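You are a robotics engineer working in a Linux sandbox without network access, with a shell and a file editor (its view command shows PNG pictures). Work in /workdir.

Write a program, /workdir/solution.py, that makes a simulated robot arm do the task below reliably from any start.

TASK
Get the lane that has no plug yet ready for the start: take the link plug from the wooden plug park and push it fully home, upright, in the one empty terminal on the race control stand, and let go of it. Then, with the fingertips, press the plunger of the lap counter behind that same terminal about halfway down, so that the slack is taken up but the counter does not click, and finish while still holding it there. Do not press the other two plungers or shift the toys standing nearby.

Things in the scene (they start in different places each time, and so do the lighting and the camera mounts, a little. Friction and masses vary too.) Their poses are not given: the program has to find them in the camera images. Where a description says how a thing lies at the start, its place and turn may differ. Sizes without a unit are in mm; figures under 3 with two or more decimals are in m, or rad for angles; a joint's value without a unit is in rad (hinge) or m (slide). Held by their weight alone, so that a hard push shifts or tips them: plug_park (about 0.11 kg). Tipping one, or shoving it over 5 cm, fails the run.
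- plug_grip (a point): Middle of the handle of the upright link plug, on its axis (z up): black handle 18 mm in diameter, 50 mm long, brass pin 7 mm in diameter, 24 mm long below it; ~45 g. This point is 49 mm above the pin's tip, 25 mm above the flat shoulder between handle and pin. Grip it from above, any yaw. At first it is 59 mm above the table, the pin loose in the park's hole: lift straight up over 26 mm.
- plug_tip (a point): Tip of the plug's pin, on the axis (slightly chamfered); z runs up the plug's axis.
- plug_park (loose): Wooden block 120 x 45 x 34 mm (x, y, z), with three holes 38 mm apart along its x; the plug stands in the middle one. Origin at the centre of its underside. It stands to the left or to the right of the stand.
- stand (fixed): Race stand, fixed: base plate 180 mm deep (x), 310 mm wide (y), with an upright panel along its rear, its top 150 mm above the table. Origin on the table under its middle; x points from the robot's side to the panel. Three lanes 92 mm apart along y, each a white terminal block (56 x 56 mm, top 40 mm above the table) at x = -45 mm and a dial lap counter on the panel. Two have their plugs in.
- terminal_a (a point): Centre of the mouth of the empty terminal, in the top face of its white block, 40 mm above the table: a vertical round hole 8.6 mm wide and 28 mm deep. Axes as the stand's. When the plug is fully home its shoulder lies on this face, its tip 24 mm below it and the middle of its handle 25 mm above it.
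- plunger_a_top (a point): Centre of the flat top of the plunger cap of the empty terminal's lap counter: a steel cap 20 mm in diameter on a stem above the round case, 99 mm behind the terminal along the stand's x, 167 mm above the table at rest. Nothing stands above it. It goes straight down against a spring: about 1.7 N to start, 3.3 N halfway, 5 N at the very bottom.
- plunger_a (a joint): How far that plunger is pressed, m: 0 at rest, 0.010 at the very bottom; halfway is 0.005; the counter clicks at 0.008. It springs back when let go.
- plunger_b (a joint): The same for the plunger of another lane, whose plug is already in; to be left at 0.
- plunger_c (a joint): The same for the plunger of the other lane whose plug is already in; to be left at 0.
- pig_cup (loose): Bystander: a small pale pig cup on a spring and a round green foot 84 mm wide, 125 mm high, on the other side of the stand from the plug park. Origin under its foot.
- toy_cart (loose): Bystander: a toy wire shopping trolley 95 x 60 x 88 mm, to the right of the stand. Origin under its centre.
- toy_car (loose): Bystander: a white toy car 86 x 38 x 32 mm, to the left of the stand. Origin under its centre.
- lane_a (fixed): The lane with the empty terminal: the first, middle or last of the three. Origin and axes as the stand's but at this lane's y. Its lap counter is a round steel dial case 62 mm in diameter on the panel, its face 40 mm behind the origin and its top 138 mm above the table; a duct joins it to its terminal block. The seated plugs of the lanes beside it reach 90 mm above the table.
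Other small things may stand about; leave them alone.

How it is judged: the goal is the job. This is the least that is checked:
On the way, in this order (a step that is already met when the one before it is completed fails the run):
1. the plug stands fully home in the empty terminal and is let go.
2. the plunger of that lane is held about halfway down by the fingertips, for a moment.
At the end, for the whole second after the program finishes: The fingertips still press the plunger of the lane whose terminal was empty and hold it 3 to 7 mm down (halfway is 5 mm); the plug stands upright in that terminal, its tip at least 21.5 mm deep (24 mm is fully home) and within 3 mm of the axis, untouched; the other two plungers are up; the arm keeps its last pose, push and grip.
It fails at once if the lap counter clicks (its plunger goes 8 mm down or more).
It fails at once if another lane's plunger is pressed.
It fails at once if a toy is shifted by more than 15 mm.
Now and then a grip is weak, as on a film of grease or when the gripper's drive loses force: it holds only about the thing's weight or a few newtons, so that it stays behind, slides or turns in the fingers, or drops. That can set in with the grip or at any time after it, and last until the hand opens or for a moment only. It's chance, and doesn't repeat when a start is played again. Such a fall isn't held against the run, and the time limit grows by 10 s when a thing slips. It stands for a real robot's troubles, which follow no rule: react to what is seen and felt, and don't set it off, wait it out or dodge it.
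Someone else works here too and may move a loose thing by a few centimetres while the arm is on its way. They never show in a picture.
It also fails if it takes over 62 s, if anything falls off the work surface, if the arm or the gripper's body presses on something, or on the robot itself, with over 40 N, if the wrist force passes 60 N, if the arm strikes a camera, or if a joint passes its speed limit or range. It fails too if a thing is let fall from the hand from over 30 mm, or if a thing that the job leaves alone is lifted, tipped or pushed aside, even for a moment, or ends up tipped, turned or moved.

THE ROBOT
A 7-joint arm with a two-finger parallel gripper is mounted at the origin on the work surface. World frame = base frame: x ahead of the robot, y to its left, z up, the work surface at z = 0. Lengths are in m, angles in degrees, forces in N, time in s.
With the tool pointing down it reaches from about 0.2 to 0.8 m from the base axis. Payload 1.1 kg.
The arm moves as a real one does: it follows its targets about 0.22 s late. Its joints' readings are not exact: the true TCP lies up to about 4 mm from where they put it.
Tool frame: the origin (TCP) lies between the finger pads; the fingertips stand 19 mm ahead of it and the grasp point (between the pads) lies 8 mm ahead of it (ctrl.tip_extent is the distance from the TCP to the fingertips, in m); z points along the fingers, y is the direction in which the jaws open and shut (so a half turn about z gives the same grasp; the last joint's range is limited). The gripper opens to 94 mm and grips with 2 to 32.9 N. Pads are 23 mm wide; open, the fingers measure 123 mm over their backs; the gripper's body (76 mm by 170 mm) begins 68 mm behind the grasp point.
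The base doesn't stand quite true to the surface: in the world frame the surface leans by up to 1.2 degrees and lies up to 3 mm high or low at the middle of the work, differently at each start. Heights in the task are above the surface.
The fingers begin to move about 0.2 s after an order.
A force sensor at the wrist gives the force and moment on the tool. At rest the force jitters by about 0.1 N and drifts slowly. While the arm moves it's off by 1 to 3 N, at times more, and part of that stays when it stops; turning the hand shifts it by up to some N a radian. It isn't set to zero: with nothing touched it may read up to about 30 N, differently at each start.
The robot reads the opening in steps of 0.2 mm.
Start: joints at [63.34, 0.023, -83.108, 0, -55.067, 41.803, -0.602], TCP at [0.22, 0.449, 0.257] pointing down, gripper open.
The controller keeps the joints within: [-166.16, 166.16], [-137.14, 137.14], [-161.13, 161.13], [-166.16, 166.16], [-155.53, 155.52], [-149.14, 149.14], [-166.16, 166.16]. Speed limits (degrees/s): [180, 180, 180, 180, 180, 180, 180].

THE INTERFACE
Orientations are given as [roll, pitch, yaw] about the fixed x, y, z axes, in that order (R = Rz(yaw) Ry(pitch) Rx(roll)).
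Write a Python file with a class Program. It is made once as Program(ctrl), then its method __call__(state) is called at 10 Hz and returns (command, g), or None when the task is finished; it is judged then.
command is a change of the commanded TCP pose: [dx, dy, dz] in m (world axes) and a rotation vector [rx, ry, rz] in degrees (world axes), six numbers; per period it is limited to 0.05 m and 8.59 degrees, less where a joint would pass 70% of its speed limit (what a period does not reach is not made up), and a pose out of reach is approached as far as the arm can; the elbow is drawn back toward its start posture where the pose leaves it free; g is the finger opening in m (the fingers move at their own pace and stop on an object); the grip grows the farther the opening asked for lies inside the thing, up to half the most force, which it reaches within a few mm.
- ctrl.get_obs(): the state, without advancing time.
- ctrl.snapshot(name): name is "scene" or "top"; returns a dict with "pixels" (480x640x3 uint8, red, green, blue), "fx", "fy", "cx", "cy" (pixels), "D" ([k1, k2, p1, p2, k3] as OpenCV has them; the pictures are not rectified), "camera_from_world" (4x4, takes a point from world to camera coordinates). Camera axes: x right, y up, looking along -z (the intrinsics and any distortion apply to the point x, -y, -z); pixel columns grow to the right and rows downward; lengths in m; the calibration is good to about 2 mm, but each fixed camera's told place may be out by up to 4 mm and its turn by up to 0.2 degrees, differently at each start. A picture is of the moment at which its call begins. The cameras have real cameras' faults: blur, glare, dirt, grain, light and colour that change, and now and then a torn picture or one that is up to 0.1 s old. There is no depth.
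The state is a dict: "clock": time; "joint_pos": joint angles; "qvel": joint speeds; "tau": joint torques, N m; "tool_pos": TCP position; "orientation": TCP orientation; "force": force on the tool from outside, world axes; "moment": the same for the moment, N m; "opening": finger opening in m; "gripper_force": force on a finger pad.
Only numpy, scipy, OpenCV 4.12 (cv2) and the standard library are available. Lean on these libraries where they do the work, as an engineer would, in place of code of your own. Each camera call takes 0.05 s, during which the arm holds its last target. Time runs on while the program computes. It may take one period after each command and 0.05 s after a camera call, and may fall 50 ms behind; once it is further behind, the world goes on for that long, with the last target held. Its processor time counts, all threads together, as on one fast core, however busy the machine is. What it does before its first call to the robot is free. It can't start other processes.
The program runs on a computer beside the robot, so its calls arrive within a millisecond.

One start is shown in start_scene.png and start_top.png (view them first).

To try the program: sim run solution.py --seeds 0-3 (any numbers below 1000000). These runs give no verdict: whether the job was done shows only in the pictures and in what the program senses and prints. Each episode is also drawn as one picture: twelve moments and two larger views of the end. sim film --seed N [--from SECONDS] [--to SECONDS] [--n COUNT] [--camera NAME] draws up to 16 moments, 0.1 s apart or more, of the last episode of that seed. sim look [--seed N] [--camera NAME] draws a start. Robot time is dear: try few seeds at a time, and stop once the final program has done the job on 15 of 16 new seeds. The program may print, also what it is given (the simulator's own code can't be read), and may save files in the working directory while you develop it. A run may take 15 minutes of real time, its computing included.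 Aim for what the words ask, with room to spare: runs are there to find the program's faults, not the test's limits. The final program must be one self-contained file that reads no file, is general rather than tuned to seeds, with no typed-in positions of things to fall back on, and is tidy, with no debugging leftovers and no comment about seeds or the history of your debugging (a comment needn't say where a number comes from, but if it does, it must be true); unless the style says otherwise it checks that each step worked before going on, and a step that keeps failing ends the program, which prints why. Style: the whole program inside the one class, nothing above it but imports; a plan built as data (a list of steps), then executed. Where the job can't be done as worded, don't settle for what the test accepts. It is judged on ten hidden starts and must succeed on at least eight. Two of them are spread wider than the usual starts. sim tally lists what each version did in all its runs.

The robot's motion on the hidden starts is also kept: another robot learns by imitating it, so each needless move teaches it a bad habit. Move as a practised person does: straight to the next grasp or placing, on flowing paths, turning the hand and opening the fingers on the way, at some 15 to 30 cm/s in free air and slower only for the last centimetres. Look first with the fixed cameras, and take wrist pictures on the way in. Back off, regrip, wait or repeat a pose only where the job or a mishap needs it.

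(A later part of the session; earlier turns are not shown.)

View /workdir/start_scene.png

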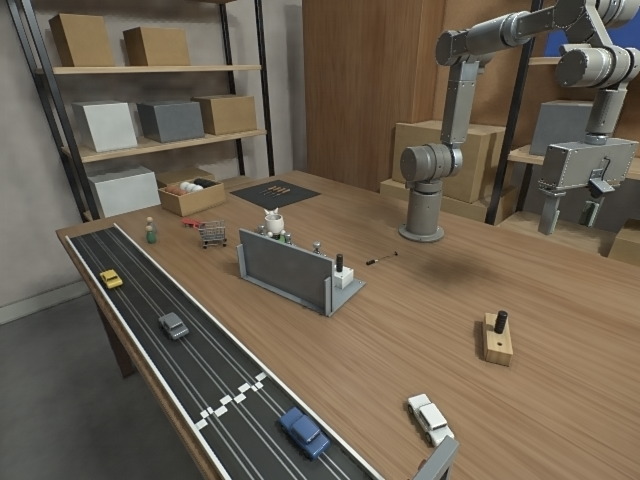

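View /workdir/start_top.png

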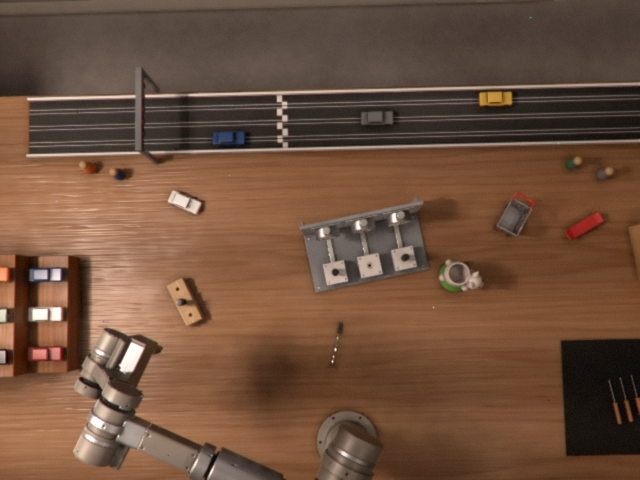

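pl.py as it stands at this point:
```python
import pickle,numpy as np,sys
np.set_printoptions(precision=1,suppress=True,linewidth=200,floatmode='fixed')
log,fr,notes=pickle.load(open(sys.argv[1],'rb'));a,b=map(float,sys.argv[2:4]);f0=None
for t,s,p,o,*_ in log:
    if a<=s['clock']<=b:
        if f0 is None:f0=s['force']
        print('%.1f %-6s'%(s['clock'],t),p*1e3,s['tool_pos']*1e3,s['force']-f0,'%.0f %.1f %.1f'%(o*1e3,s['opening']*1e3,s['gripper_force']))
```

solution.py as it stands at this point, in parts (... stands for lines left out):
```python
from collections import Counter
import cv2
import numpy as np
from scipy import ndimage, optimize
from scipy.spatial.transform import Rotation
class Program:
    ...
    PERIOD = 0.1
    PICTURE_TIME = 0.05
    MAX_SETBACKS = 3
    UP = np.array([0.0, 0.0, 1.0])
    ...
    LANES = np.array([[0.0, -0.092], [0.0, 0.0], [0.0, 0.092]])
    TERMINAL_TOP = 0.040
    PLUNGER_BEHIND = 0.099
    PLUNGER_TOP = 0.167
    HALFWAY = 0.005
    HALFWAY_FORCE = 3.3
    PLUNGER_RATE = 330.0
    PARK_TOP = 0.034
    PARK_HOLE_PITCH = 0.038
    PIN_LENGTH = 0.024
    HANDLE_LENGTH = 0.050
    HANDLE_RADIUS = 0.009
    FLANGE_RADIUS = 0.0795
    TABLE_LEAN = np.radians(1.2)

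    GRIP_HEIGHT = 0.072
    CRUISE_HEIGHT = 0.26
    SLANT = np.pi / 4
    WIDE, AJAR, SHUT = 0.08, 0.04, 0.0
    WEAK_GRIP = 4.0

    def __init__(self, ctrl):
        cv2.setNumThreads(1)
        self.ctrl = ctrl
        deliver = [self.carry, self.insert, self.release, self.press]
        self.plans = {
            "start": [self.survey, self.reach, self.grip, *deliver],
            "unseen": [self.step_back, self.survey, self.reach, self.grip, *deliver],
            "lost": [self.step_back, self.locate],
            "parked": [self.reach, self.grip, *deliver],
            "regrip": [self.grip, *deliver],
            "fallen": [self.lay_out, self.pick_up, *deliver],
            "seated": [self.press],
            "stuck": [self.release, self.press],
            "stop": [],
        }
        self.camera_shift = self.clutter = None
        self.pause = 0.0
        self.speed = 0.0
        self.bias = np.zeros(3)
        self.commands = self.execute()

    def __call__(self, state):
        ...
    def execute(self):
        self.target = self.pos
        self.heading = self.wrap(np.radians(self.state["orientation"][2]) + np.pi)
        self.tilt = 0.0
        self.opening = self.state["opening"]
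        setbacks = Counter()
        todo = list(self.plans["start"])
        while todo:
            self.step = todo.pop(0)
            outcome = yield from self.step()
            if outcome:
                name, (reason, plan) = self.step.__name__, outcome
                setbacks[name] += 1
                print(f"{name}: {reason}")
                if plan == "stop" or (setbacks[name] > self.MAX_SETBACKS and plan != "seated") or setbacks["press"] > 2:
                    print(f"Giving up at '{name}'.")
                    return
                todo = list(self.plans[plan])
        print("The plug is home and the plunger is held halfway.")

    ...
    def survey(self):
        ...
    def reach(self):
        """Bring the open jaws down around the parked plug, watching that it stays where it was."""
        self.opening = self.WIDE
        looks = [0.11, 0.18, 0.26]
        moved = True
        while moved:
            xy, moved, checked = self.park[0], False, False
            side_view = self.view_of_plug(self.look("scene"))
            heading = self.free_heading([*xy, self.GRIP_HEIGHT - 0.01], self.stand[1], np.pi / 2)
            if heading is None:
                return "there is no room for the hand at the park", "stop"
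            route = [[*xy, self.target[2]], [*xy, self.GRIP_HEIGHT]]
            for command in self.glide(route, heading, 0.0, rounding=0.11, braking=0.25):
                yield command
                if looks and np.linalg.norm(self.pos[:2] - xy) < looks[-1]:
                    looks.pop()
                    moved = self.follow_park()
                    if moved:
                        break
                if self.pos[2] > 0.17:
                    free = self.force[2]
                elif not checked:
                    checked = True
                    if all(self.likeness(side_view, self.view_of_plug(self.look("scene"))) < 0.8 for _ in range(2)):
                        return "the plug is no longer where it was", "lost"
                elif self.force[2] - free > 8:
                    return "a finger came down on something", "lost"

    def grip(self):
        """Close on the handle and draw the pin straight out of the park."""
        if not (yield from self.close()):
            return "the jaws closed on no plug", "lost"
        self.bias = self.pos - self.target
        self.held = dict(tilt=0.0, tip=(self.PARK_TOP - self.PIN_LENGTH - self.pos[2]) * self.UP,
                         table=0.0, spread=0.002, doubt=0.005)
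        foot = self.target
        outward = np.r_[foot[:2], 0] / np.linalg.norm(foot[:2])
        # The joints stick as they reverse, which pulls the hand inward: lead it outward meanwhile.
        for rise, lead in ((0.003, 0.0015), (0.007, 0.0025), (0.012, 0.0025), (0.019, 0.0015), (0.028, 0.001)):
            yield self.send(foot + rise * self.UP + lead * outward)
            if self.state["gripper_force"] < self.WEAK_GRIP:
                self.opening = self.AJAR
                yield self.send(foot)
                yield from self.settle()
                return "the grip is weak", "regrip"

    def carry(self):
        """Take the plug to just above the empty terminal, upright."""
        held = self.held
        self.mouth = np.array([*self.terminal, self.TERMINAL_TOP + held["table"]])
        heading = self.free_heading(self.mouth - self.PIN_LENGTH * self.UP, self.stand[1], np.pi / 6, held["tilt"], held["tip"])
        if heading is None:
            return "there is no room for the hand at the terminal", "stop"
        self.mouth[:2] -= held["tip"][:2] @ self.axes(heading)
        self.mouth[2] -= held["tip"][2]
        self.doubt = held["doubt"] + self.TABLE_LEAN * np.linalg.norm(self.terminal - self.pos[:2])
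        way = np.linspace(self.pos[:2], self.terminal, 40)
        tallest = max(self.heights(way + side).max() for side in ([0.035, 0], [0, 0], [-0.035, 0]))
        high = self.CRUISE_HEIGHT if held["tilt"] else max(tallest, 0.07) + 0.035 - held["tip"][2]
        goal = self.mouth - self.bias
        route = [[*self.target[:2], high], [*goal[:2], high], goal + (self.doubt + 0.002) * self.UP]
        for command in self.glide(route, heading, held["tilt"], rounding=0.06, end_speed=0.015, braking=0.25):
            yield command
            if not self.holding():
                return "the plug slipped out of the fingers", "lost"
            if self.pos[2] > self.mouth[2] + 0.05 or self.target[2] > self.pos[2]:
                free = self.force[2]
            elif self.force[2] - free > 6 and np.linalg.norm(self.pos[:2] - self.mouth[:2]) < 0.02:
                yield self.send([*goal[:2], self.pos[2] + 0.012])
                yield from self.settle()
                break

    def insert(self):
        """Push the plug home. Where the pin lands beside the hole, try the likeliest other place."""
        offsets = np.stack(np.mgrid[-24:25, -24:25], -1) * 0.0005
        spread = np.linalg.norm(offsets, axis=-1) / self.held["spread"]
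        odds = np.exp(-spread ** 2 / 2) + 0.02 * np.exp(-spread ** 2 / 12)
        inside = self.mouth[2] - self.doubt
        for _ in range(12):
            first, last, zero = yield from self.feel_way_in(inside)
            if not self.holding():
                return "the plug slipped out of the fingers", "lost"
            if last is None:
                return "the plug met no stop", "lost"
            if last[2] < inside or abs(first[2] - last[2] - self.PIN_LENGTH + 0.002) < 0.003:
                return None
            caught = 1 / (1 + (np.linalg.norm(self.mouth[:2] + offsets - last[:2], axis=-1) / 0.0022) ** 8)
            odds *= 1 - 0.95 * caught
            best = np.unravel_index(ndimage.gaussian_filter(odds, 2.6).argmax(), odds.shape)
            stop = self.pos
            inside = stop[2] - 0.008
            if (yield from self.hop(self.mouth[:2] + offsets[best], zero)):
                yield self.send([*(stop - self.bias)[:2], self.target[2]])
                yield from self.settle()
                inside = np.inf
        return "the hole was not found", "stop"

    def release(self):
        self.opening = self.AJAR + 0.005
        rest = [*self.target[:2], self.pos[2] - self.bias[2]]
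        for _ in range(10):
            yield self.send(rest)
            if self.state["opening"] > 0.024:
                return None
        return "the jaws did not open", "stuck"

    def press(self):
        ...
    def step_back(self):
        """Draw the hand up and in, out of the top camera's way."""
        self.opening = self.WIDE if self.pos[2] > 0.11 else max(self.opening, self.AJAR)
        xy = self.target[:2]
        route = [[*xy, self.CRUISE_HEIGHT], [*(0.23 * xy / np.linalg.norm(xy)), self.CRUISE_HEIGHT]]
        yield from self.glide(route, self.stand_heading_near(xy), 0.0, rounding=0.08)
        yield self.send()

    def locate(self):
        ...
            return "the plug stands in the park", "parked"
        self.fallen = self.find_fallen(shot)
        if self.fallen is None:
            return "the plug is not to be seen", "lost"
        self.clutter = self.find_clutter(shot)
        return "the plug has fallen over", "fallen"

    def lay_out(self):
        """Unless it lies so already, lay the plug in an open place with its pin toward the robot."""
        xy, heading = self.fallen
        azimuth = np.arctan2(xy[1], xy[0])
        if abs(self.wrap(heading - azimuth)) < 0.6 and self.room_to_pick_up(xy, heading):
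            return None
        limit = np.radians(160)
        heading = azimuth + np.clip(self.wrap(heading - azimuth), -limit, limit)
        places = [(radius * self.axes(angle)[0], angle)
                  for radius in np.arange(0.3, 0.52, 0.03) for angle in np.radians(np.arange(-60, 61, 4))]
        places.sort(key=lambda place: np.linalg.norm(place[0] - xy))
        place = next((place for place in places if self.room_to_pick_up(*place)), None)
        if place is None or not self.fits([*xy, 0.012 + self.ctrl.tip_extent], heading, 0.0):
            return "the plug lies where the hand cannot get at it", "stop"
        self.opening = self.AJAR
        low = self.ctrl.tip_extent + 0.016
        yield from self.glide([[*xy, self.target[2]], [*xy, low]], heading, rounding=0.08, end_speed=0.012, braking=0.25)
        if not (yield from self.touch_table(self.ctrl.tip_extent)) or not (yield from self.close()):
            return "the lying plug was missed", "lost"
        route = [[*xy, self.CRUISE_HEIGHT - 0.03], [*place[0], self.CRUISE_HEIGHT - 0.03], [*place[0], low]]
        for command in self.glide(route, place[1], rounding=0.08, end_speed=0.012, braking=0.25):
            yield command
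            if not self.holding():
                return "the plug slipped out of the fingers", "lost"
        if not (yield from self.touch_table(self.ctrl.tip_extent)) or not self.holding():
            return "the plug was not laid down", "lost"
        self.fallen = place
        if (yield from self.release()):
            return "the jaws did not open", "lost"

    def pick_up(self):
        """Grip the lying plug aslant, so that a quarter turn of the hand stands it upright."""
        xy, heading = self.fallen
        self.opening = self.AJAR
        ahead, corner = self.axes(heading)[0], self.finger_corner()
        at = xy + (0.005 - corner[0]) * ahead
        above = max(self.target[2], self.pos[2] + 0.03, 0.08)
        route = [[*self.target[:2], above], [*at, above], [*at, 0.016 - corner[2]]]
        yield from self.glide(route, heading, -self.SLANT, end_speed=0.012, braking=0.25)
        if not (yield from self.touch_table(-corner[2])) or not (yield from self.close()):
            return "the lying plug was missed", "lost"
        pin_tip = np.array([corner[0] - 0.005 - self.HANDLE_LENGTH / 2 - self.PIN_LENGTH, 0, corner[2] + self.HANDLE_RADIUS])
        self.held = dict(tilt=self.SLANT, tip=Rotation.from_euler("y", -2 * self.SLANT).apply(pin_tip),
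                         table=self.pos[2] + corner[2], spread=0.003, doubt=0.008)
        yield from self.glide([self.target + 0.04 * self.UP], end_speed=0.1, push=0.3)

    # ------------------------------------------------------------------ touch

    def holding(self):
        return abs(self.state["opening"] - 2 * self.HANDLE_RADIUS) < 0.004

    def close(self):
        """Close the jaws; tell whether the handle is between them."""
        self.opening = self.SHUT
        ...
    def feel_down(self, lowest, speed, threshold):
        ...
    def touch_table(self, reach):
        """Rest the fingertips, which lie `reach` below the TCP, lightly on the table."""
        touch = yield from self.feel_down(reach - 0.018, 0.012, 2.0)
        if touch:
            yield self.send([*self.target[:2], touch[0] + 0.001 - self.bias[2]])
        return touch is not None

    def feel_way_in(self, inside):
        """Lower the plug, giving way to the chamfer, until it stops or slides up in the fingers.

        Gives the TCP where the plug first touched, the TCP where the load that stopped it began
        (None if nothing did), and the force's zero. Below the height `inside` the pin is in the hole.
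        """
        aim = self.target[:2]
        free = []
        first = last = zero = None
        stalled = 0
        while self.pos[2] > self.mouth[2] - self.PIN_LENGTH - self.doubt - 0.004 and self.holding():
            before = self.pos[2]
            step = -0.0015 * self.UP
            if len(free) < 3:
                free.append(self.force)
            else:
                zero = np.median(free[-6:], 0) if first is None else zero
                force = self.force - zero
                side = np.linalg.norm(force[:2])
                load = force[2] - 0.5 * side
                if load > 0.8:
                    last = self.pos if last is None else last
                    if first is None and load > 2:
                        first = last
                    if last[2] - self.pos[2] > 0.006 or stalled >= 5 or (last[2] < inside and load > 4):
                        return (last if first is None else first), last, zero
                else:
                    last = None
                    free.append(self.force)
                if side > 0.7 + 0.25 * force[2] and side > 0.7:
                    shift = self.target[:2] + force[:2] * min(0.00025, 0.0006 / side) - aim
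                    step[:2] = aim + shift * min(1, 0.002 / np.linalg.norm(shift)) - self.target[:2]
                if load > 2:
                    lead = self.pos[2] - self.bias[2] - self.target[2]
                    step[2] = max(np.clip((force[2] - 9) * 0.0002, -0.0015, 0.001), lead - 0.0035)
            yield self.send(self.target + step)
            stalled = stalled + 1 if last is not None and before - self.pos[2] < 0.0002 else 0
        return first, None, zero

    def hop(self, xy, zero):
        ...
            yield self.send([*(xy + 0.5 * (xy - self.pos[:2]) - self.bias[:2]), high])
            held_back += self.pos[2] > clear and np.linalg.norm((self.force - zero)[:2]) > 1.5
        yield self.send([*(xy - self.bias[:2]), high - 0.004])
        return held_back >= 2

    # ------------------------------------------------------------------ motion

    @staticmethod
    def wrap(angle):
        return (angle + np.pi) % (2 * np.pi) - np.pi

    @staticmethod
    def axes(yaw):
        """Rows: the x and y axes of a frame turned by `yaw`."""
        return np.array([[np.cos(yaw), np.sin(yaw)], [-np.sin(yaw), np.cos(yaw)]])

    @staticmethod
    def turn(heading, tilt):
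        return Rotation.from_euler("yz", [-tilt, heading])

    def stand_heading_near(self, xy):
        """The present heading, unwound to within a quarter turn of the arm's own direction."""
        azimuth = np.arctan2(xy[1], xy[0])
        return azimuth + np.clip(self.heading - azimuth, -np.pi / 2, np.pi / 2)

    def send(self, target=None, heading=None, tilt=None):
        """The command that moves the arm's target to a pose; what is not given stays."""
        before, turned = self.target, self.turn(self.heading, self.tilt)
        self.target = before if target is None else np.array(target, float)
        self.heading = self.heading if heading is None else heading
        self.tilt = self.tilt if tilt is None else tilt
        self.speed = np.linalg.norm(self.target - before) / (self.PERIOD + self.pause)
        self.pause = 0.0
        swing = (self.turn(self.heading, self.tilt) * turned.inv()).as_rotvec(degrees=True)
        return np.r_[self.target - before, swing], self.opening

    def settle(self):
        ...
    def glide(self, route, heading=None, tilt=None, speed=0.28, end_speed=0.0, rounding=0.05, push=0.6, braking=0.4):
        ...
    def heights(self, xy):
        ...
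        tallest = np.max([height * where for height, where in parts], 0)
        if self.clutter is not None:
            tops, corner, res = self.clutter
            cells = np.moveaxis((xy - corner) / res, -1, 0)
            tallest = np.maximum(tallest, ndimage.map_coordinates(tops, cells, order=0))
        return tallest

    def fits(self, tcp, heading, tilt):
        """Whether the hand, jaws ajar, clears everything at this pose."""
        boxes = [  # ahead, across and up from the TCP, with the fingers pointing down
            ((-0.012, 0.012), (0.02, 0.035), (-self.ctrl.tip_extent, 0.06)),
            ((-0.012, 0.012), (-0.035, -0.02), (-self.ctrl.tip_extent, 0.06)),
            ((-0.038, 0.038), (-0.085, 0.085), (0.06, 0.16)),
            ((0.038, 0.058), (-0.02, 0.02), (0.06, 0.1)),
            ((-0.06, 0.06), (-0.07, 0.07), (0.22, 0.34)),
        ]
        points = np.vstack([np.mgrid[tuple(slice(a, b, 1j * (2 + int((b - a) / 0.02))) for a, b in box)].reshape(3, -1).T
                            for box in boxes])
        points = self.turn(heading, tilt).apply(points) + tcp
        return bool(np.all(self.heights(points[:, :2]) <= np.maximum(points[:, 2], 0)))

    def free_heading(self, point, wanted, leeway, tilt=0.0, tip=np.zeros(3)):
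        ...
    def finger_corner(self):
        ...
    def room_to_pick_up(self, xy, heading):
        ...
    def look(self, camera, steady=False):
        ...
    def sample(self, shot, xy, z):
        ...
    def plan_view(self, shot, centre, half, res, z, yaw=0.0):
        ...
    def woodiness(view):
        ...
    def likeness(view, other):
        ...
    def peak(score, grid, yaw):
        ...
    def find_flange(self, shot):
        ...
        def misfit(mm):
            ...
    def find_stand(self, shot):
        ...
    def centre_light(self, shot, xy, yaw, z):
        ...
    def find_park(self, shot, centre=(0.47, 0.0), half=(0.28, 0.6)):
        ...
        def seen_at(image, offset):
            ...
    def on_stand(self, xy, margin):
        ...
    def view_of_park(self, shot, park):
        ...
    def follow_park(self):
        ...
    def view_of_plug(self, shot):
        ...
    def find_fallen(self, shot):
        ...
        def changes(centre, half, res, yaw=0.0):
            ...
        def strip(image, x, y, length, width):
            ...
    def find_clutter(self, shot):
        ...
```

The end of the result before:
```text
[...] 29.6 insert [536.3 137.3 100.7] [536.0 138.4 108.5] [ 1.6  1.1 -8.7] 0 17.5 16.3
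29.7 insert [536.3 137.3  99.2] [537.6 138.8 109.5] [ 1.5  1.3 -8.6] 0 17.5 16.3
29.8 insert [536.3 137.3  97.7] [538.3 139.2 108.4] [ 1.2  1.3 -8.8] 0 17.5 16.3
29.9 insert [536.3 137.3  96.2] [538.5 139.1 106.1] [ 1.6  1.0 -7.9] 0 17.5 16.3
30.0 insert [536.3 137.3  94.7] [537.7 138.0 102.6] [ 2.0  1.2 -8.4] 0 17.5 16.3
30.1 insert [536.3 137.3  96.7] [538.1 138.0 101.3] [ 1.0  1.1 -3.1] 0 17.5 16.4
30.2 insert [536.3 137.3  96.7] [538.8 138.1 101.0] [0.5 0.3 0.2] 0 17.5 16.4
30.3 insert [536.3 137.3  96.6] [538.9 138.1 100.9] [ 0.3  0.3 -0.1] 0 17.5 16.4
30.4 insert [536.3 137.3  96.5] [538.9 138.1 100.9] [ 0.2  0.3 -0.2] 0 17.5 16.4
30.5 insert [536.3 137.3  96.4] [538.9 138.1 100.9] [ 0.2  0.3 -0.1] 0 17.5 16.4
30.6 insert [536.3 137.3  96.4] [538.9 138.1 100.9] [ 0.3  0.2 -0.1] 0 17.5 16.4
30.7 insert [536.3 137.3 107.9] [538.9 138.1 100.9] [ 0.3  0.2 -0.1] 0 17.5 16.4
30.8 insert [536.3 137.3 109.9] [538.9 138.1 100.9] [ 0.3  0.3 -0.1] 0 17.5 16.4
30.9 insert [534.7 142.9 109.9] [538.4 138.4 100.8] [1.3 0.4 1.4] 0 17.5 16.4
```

```bash
cd /workdir; python3 - <<'E'
s=open('solution.py').read()
def rep(a,b):
    global s
    assert s.count(a)==1,a
    s=s.replace(a,b)
rep('''        """Rest the fingertips, which lie `reach` below the TCP, lightly on the table."""
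        touch = yield from self.feel_down(reach - 0.018, 0.012, 2.0)
        if touch:
            yield self.send([*self.target[:2], touch[0] + 0.001 - self.bias[2]])
        return touch is not None
''','''        """Find the table with the fingertips, `reach` below the TCP, and ease off so that the jaws run free."""
        touch = yield from self.feel_down(reach - 0.018, 0.012, 2.0)
        if touch is None:
            return False
        self.table = touch[0] - reach
        for rise in (0.006, 0.006, 0.004, 0.002, 0.001):
            yield self.send([*self.target[:2], touch[0] + rise - self.bias[2]])
        return True
''')
rep('''        pin_tip = np.array([corner[0] - 0.005 - self.HANDLE_LENGTH / 2 - self.PIN_LENGTH, 0, corner[2] + self.HANDLE_RADIUS])
''','''        pin_tip = [corner[0] - 0.005 - self.HANDLE_LENGTH / 2 - self.PIN_LENGTH, 0,
                   self.table + self.HANDLE_RADIUS - self.pos[2]]
''')
rep("table=self.pos[2] + corner[2],","table=self.table,")
rep('''        rest = [*self.target[:2], self.pos[2] - self.bias[2]]
''','''        rest = [*self.target[:2], max(self.target[2], self.pos[2] - self.bias[2])]
''')
rep('''                name, (reason, plan) = self.step.__name__, outcome
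                setbacks[name] += 1
                print(f"{name}: {reason}")
                if plan == "stop" or (setbacks[name] > self.MAX_SETBACKS and plan != "seated") or setbacks["press"] > 2:
                    print(f"Giving up at '{name}'.")
                    return
''','''                reason, plan = outcome
                setbacks[reason] += 1
                print(f"{self.step.__name__}: {reason}")
                if plan == "stop" or setbacks[reason] > self.MAX_SETBACKS:
                    print(f"Giving up: {reason}.")
                    return
''')
rep('''            "stop": [],\n''','')
rep("side > 0.7 + 0.25 * force[2] and side > 0.7","side > 0.7 + 0.25 * max(force[2], 0)")
rep('''        yield from self.glide(route, self.stand_heading_near(xy), 0.0, rounding=0.08)
''','''        azimuth = np.arctan2(xy[1], xy[0])
        heading = np.clip(self.heading, azimuth - np.pi / 2, azimuth + np.pi / 2)
        yield from self.glide(route, heading, 0.0, rounding=0.08)
''')
i=s.index("    def stand_heading_near");j=s.index("    def send(")
s=s[:i]+s[j:]
rep('''    def release(self):
''','''    def release(self):
        """Open the jaws where they are."""
''')
open('solution.py','w').write(s)
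E
cat > inj2.py <<'E'
    def mode(s): return int(open('mode').read())
    def survey(s):
        r=yield from Base.survey(s)
        s.m=s.mode();s.did=False
        if s.m==0: s.park=(s.park[0]+[.025,-.025],s.park[1]+.2)
        return r
    def follow_park(s):
        r=Base.follow_park(s)
        if r: print(' followed',s.state['clock'])
        return r
    def view_of_plug(s,shot):
        if s.m==1 and not s.did:
            s.did=True;k=s.park;d=k[0]-[1.03,.59];s.park=(k[0]+.025*d/np.linalg.norm(d),k[1]);v=Base.view_of_plug(s,shot);s.park=k
            print(' likeness',s.likeness(v,Base.view_of_plug(s,shot)));return v
        return Base.view_of_plug(s,shot)
    def carry(s):
        if s.m==2: s.held['tip']=s.held['tip']+[0,0,.02]
        if s.m==3: s.held['tip']=s.held['tip']+[.003,.004,0]
        if s.m==5: s.held['tip']=s.held['tip']+[.002,.003,0]
        if s.m==6 and not s.did: s.did=True;s.opening=.019
        return (yield from Base.carry(s))
    def insert(s):
        if s.m in(4,5): s.opening=.0179
        r=yield from Base.insert(s)
        print(' pad',s.state['gripper_force']);return r
    def grip(s):
        if s.m==7 and not s.did:
            s.did=True;g=Base.grip(s);w=s.WEAK_GRIP;s.WEAK_GRIP=-1
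            for c in g:
                if s.state['gripper_force']>5: s.opening=.021
                yield c
            s.WEAK_GRIP=w;s.opening=0;return
        return (yield from Base.grip(s))
E
python3 mk.py inj2.py; for a in "0 13" "1 8" "2 9" "3 12" "4 3" "5 16"; do set -- $a; echo $1 >mode; echo MODE $1; sim run dev.py --seeds $2 | grep -v -e drawn -e printed -e '^1 run'; done
```

```text
MODE 0
seed 13: ran (24.35 s, 0.2 s of it while the program computed)
  peaks (forces smoothed over 0.04 s; joint_speed as a share of its limit): {'wrist_N': 10.15, 'joint_speed': 0.27}
    grip: the jaws closed on no plug
      fallen None
    locate: the plug stands in the park
     18.9 aim [0. 0.] first/last [  0.2   0.1 -22.8] [  0.2   0.1 -22.8] F [-0.6 -0.9  6.4] doubt 14
     pad 16.431765854358673
    The plug is home and the plunger is held halfway.
     cap 0.7 depth 5.1 force 3.4
      runs/17851_14167.pk reach 0.0, grip 5.0, step_back 6.6, locate 9.3, reach 9.4, grip 12.3, carry 13.6, insert 16.1, release 18.9, press 19.1
MODE 1
seed 8: ran (18.07 s, 0.17 s of it while the program computed)
  peaks (forces smoothed over 0.04 s; joint_speed as a share of its limit): {'wrist_N': 10.91, 'joint_speed': 0.25}
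     likeness 0.8334873
     12.6 aim [0. 0.] first/last [ -0.3   0.2 -25.5] [ -0.3   0.2 -25.5] F [-1.2 -0.4  8.5] doubt 18
     pad 16.448919475078583
    The plug is home and the plunger is held halfway.
     cap 0.7 depth 5.1 force 3.5
      runs/17886_15519.pk reach 0.0, grip 5.0, carry 6.2, insert 9.3, release 12.6, press 12.9
MODE 2
seed 9: ran (6.54 s, 0.14 s of it while the program computed)
  peaks (forces smoothed over 0.04 s; joint_speed as a share of its limit): {'wrist_N': 0.94, 'joint_speed': 0.19}
    grip: the grip is weak
    carry: there is no room for the hand at the terminal
    Giving up: there is no room for the hand at the terminal.
      runs/17911_16588.pk reach 0.0, grip 2.9, carry 5.2
MODE 3
seed 12: ran (24.96 s, 0.16 s of it while the program computed)
  peaks (forces smoothed over 0.04 s; joint_speed as a share of its limit): {'wrist_N': 12.71, 'joint_speed': 0.29}
     7.6 aim [0. 0.] first/last [0.1 0.2 4.5] [0.1 0.2 4.5] F [-2.3 -0.6 11. ] doubt 12
     9.9 aim [-1. -2.] first/last [-0.1 -2.4  4.4] [-0.1 -2.4  4.4] F [-2.  -1.  13.2] doubt 12
     12.1 aim [-2.   1.5] first/last [-2.   2.2  4.6] [-2.   2.2  4.6] F [-1.5 -0.6 10.6] doubt 12
     14.4 aim [2.5 1. ] first/last [2.6 0.9 4.2] [2.6 0.9 4.2] F [-1.8 -0.5  9.5] doubt 12
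     16.5 aim [-3. -1.] first/last [-3.  -1.2  4.7] [-3.  -1.2  4.7] F [-2.  -0.9  9.4] doubt 12
     20.0 aim [1.  3.5] first/last [1.  4.1 4.2] [  3.2   3.4 -19. ] F [2.9 1.5 8.2] doubt 12
     pad 16.430324614048004
    The plug is home and the plunger is held halfway.
     cap 5.8 depth 5.0 force 3.3
      runs/17925_17658.pk reach 0.0, grip 2.8, carry 4.0, insert 6.1, release 20.0, press 20.3
MODE 4
seed 3: ran (15.46 s, 0.16 s of it while the program computed)
  peaks (forces smoothed over 0.04 s; joint_speed as a share of its limit): {'wrist_N': 4.35, 'joint_speed': 0.26}
     10.2 aim [-0.  0.] first/last [  0.1  -0.2 -26.4] [  0.1  -0.2 -26.4] F [ 0.2 -0.4  2.6] doubt 15
     pad 1.2097062170505524
    The plug is home and the plunger is held halfway.
     cap 3.6 depth 5.1 force 3.4
      runs/17959_18729.pk reach 0.0, grip 2.6, carry 3.8, insert 6.5, release 10.2, press 10.5
MODE 5
seed 16: ran (22.17 s, 0.17 s of it while the program computed)
  peaks (forces smoothed over 0.04 s; joint_speed as a share of its limit): {'wrist_N': 12.59, 'joint_speed': 0.26}
     10.1 aim [0. 0.] first/last [ 0.6  0.1 -4.1] [ 0.6  0.1 -4.1] F [ 0.1 -0.3  2.8] doubt 13
     12.4 aim [-2.  -0.5] first/last [ -1.6  -0.1 -13.1] [ -1.6  -0.1 -13.1] F [-0.5  0.1  3.5] doubt 13
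     14.6 aim [ 1.  -2.5] first/last [  1.2  -2.8 -22. ] [  1.2  -2.8 -22. ] F [-0.8  0.2  1.7] doubt 13
     16.9 aim [0. 3.] first/last [ -0.1   4.  -39.8] [ -0.1   4.  -39.8] F [-1.9  0.2  9.8] doubt 13
     pad 5.732304004520472
    The plug is home and the plunger is held halfway.
     cap 3.8 depth 5.0 force 3.3
      runs/17983_19608.pk reach 0.0, grip 4.5, carry 5.7, insert 8.0, release 16.9, press 17.2
```

```bash
cd /workdir; python3 pl.py runs/17911_16588.pk 3.3 5.2; cp pics/$(ls -t pics | head -1) pics/z.png
```

View /workdir/pics/z.png

```text
3.3 grip   [510.7 215.2  72.0] [511.1 215.7  73.3] [0.0 0.0 0.0] 0 48.0 0.0
3.4 grip   [510.7 215.2  72.0] [511.1 215.7  73.1] [-0.1  0.0 -0.2] 0 27.7 0.0
3.5 grip   [510.7 215.2  72.0] [511.1 215.7  73.0] [-0.1 -0.0  0.4] 0 17.5 16.4
3.6 grip   [512.1 215.8  75.0] [511.1 215.7  73.0] [0.0 0.0 0.6] 0 17.5 16.4
3.7 grip   [513.0 216.2  79.0] [511.1 215.7  73.0] [-0.1  0.3  0.6] 0 17.7 12.3
3.8 grip   [510.7 215.2  72.0] [511.0 215.6  72.8] [0.1 0.2 0.0] 40 17.9 2.4
3.9 grip   [510.7 215.2  72.0] [510.3 215.3  72.8] [ 0.2 -0.0 -0.1] 40 17.9 2.4
4.0 grip   [510.7 215.2  72.0] [510.1 215.3  72.8] [ 0.1  0.1 -0.2] 40 17.9 2.4
4.1 grip   [510.7 215.2  72.0] [510.1 215.3  72.8] [ 0.1  0.2 -0.2] 40 30.6 0.0
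4.2 grip   [510.7 215.2  72.0] [510.3 215.4  72.8] [0.2 0.1 0.0] 0 38.8 0.0
4.3 grip   [510.7 215.2  72.0] [510.7 215.5  72.8] [ 0.1  0.2 -0.1] 0 39.8 0.0
4.4 grip   [510.7 215.2  72.0] [510.8 215.6  72.8] [ 0.1  0.2 -0.2] 0 40.0 0.0
4.5 grip   [510.7 215.2  72.0] [510.9 215.6  72.8] [-0.0  0.1 -0.1] 0 27.3 0.0
4.6 grip   [510.7 215.2  72.0] [511.0 215.6  72.8] [-0.0  0.2  0.1] 0 17.5 16.4
4.7 grip   [512.1 215.8  75.0] [511.0 215.6  72.8] [-0.0 -0.0  0.2] 0 17.5 16.4
4.8 grip   [513.0 216.2  79.0] [511.0 215.6  72.8] [-0.1  0.1  0.3] 0 17.5 16.4
4.9 grip   [513.0 216.2  84.0] [511.4 215.8  73.1] [-0.5  0.0 -0.6] 0 17.5 16.4
5.0 grip   [512.1 215.8  91.0] [512.7 216.3  75.6] [-0.1 -0.4 -0.8] 0 17.5 16.4
5.1 grip   [511.6 215.6 100.0] [512.8 216.4  78.4] [ 0.1  0.0 -0.6] 0 17.5 16.4
```

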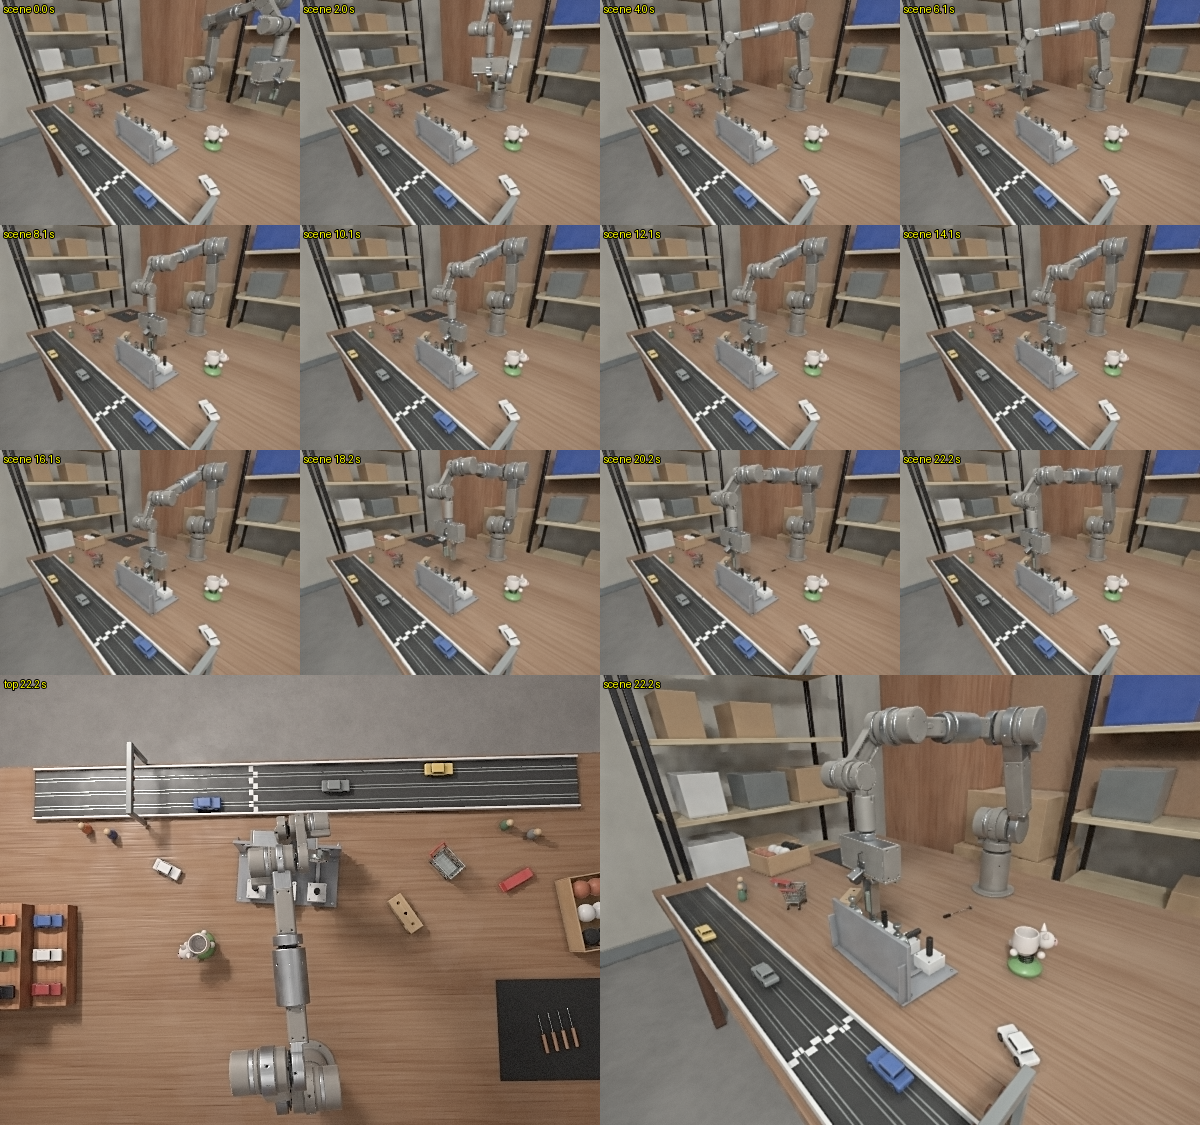

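```bash
cd /workdir; python3 - <<'E'
s=open('solution.py').read()
def rep(a,b):
    global s
    assert s.count(a)==1,a
    s=s.replace(a,b)
rep('''            "regrip": [self.grip, *deliver],
''','''            "regrip": [self.grip, *deliver],
            "slid": [self.put_back, self.grip, *deliver],
''')
rep('''    WEAK_GRIP = 4.0
''','''    WEAK_GRIP = 4.0
    SLID = 0.004
''')
rep("looks = [0.11, 0.18, 0.26]","looks = [0.11, 0.17, 0.23, 0.29, 0.35]")
rep('''                if looks and np.linalg.norm(self.pos[:2] - xy) < looks[-1]:
                    looks.pop()
''','''                left = np.linalg.norm(self.pos[:2] - xy)
                if looks and left < looks[-1]:
                    looks = [distance for distance in looks if distance < left]
''')
rep('''                elif not checked:
                    checked = True
                    if all(self.likeness(side_view, self.view_of_plug(self.look("scene"))) < 0.8 for _ in range(2)):
''','''                elif not checked:
                    checked = True
                    if all(self.likeness(side_view, self.view_of_plug(self.look("scene"))) < self.unmoved for _ in range(2)):
                        self.unmoved -= 0.3  # in case it was only the arm's shadow
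''')
rep('''        self.pause = 0.0
        self.speed = 0.0
''','''        self.unmoved = 0.86
        self.pause = 0.0
        self.speed = 0.0
''')
rep('''        foot = self.target
''','''        foot = self.target
        self.gripped_at = foot, self.heading
''')
rep('''        way = np.linspace(self.pos[:2], self.terminal, 40)
        tallest = max(self.heights(way + side).max() for side in ([0.035, 0], [0, 0], [-0.035, 0]))
        high = self.CRUISE_HEIGHT if held["tilt"] else max(tallest, 0.07) + 0.035 - held["tip"][2]
''','''        high = self.carrying_height(self.terminal)
''')
rep('''    def fits(self''','''    def carrying_height(self, xy):
        """The TCP height at which the held plug clears everything on the straight way to `xy`."""
        if self.held["tilt"]:
            return self.CRUISE_HEIGHT
        way = np.linspace(self.pos[:2], xy, 40)
        tallest = max(self.heights(way + [side, 0]).max() for side in (-0.035, 0, 0.035))
        return max(tallest, 0.07) + 0.035 - self.held["tip"][2]

    def fits(self''')
rep('''            caught = 1 / (1 + (np.linalg.norm(self.mouth[:2] + offsets - last[:2], axis=-1) / 0.0022) ** 8)
            odds *= 1 - 0.95 * caught
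            best = np.unravel_index(ndimage.gaussian_filter(odds, 2.6).argmax(), odds.shape)
''','''            if last[2] - self.pos[2] > self.SLID:
                return "the plug slides in the fingers", "stop" if self.held["tilt"] else "slid"
            odds *= 1 - 0.97 * self.catches(self.mouth[:2] + offsets - last[:2])
            best = np.unravel_index(cv2.filter2D(odds, -1, self.catches(offsets), borderType=cv2.BORDER_CONSTANT).argmax(), odds.shape)
''')
rep('''    def holding(self):''','''    @staticmethod
    def catches(offset):
        """The chance that the pin's chamfer finds the hole from this far off."""
        return 1 / (1 + (np.linalg.norm(offset, axis=-1) / 0.0024) ** 10)

    def holding(self):''')
rep('''    def lay_out(self):''','''    def put_back(self):
        """Stand a slipping plug in the park again, where it can safely be gripped anew."""
        foot, heading = self.gripped_at
        high = self.carrying_height(foot[:2])
        self.mouth, self.doubt = foot + self.bias + self.PIN_LENGTH * self.UP, 0.0
        route = [[*self.target[:2], high], [*foot[:2], high], foot + (self.PIN_LENGTH + 0.004) * self.UP]
        yield from self.glide(route, heading, speed=0.2, end_speed=0.015, push=0.3, braking=0.25)
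        inside = self.mouth[2] - 0.016
        _, last, _ = yield from self.feel_way_in(inside)
        if not self.holding() or (last is not None and last[2] > inside) or (yield from self.release()):
            return "the plug did not go back into the park", "lost"
        yield self.send(foot)
        yield from self.settle()

    def lay_out(self):''')
rep('''        stalled = 0
        while self.pos[2] > self.mouth''','''        stalled, sunk = 0, 0.0
        while self.pos[2] > self.mouth''')
rep('''                if load > 0.8:
''','''                rubbing = sunk > 0.0005 and force[2] < 2 * side
                if load > 0.8 and not rubbing:
''')
rep("last[2] - self.pos[2] > 0.006 or","last[2] - self.pos[2] > self.SLID or")
rep('''            stalled = stalled + 1 if last is not None and before - self.pos[2] < 0.0002 else 0
''','''            sunk = before - self.pos[2]
            stalled = stalled + 1 if last is not None and sunk < 0.0002 else 0
''')
open('solution.py','w').write(s)
t=open('inj2.py').read()
t=t.replace("        if s.m==2: s.held['tip']=s.held['tip']+[0,0,.02]\n","        if s.m==2: s.held['table']=-.02;s.free_heading=lambda *a:s.stand[1]\n")
t=t.replace("if s.m==5: s.held","if s.m==5 and not s.did: s.held").replace("if s.m in(4,5): s.opening=.0179","if s.m in(4,5) and not s.did: s.opening=.0179;s.did=True")
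open('inj2.py','w').write(t)
E
python3 mk.py inj2.py; for a in "0 13" "1 8" "2 8-9" "3 12" "5 15-16" "7 10"; do set -- $a; echo $1 >mode; echo MODE $1; sim run dev.py --seeds $2 | grep -v -e drawn -e printed -e '^. run'; done
```

```text
MODE 0
seed 13: ran (16.96 s, 0.16 s of it while the program computed)
  peaks (forces smoothed over 0.04 s; joint_speed as a share of its limit): {'wrist_N': 10.71, 'joint_speed': 0.26}
     followed 2.9583
     11.5 aim [0. 0.] first/last [  0.8   0.1 -22.8] [  0.8   0.1 -22.8] F [-1.  -1.   7.1] doubt 14
     pad 16.439200043678284
    The plug is home and the plunger is held halfway.
     cap 0.6 depth 5.1 force 3.5
      runs/18104_20476.pk reach 0.0, grip 5.0, carry 6.2, insert 8.7, release 11.5, press 11.8
MODE 1
seed 8: ran (22.96 s, 0.21 s of it while the program computed)
  peaks (forces smoothed over 0.04 s; joint_speed as a share of its limit): {'wrist_N': 7.81, 'joint_speed': 0.28}
     likeness 0.8333159
    reach: the plug is no longer where it was
      fallen None
    locate: the plug stands in the park
     17.5 aim [0. 0.] first/last [ -0.2   0.2 -25.5] [ -0.2   0.2 -25.5] F [-0.8 -0.5  6.8] doubt 18
     pad 16.449426412582397
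    The plug is home and the plunger is held halfway.
     cap 0.7 depth 5.2 force 3.3
      runs/18128_21515.pk reach 0.0, step_back 4.3, locate 6.8, reach 6.9, grip 10.0, carry 11.2, insert 14.3, release 17.5, press 17.8
MODE 2
seed 8: ran (19.97 s, 0.17 s of it while the program computed)
  peaks (forces smoothed over 0.04 s; joint_speed as a share of its limit): {'wrist_N': 12.93, 'joint_speed': 0.25}
     11.8 aim [0. 0.] first/last [-0.1  0.3 -5.6] [-0.1  0.3 -5.6] F [-2.4 -0.6 13.4] doubt 18
     14.5 aim [1.1 0.7] first/last [ 1.2 -0.7  2.8] [ 1.2 -0.7  2.8] F [-2.4 -1.1  6.3] doubt 18
     pad 16.528937816619873
    The plug is home and the plunger is held halfway.
     cap 0.7 depth 5.1 force 3.5
      runs/18159_23084.pk reach 0.0, grip 5.0, carry 6.2, insert 9.4, release 14.5, press 14.8
seed 9: ran (15.86 s, 0.16 s of it while the program computed)
  peaks (forces smoothed over 0.04 s; joint_speed as a share of its limit): {'wrist_N': 20.71, 'joint_speed': 0.2}
     7.9 aim [0. 0.] first/last [ 0.7 -0.1 -3.2] [ 0.7 -0.1 -3.2] F [-2.6  0.4 13.1] doubt 10
     10.3 aim [ 1.3 -0.1] first/last [ 1.8 -0.1 -3.2] [ 1.8 -0.1 -3.2] F [-2.8  0.8 13.3] doubt 10
     pad 16.450620889663696
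    The plug is home and the plunger is held halfway.
     cap -0.5 depth 5.1 force 3.2
      runs/18159_23085.pk reach 0.0, grip 3.0, carry 4.2, insert 6.1, release 10.3, press 10.6
MODE 3
seed 12: ran (20.27 s, 0.17 s of it while the program computed)
  peaks (forces smoothed over 0.04 s; joint_speed as a share of its limit): {'wrist_N': 13.09, 'joint_speed': 0.29}
     7.6 aim [0. 0.] first/last [-0.   0.3  4.5] [-0.   0.3  4.5] F [-2.2 -0.7 11.2] doubt 12
     9.8 aim [ 0.5 -2. ] first/last [ 1.3 -2.4  4.3] [ 1.3 -2.4  4.3] F [-2.1 -1.  13.2] doubt 12
     12.0 aim [-2.5 -0.5] first/last [-2.4  0.1  4.6] [-2.4  0.1  4.6] F [-1.5 -0.7 10. ] doubt 12
     15.3 aim [2. 2.] first/last [1.8 2.5 4. ] [  3.6   3.6 -19. ] F [1.1 0.2 8.8] doubt 12
     pad 16.41650676727295
    The plug is home and the plunger is held halfway.
     cap 5.8 depth 5.1 force 3.3
      runs/18185_25000.pk reach 0.0, grip 2.8, carry 4.0, insert 6.1, release 15.3, press 15.6
MODE 5
seed 15: ran (20.74 s, 0.49 s of it while the program computed)
  peaks (forces smoothed over 0.04 s; joint_speed as a share of its limit): {'wrist_N': 11.15, 'joint_speed': 0.32}
     9.9 aim [0. 0.] first/last [-0.   0.3  7.3] [-0.   0.3  7.3] F [-0.5 -2.  11.3] doubt 16
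     11.8 aim [ 0.  -2.5] first/last [ 0.3 -2.4  7.1] [ 0.3 -2.4  7.1] F [ 0.1 -0.3  2.9] doubt 16
     pad 1.1342031508684158
    insert: the plug slides in the fingers
     17.0 aim [0. 0.] first/last [ 0.1 -0.1 -7.4] [ 0.1 -0.1 -7.4] F [-0.3 -0.   3. ] doubt 0
    put_back: the plug did not go back into the park
      fallen (array([ 262.7, -283. ]), np.float64(168.0))
    locate: the plug has fallen over
    lay_out: the plug lies where the hand cannot get at it
    Giving up: the plug lies where the hand cannot get at it.
      runs/18211_25928.pk reach 0.0, grip 4.3, carry 5.5, insert 8.3, put_back 11.8, step_back 17.0, locate 18.9, lay_out 19.0
seed 16: ran (28.05 s, 0.15 s of it while the program computed)
  peaks (forces smoothed over 0.04 s; joint_speed as a share of its limit): {'wrist_N': 12.34, 'joint_speed': 0.26}
     9.8 aim [0. 0.] first/last [-0.1  0.1 -3.3] [-0.1  0.1 -3.3] F [-0.2 -0.2  3. ] doubt 13
     pad 1.1623902060091496
    insert: the plug slides in the fingers
     15.3 aim [0. 0.] first/last None None F [-0.2 -0.  -0.1] doubt 0
     22.9 aim [0. 0.] first/last [  0.2   0.  -27.4] [  0.2   0.  -27.4] F [-1.5 -0.3  8.4] doubt 13
     pad 16.438805758953094
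    The plug is home and the plunger is held halfway.
     cap 3.8 depth 4.7 force 3.2
      runs/18210_25927.pk reach 0.0, grip 4.5, carry 5.7, insert 8.0, put_back 9.8, grip 16.4, carry 17.4, insert 19.8, release 22.9, press 23.1
MODE 7
seed 10: ran (22.09 s, 0.19 s of it while the program computed)
  peaks (forces smoothed over 0.04 s; joint_speed as a share of its limit): {'wrist_N': 10.72, 'joint_speed': 0.32}
     followed 3.2333
    carry: the plug slipped out of the fingers
      fallen None
    locate: the plug stands in the park
     16.7 aim [0. 0.] first/last [  0.1   0.9 -24.6] [  0.1   0.9 -24.6] F [-2.  -0.5  8.1] doubt 14
     pad 16.450037956237793
    The plug is home and the plunger is held halfway.
     cap 1.5 depth 5.1 force 3.2
      runs/18248_28191.pk reach 0.0, grip 4.4, carry 5.6, step_back 5.9, locate 7.4, reach 7.5, grip 9.9, carry 11.1, insert 13.7, release 16.7, press 17.0
```

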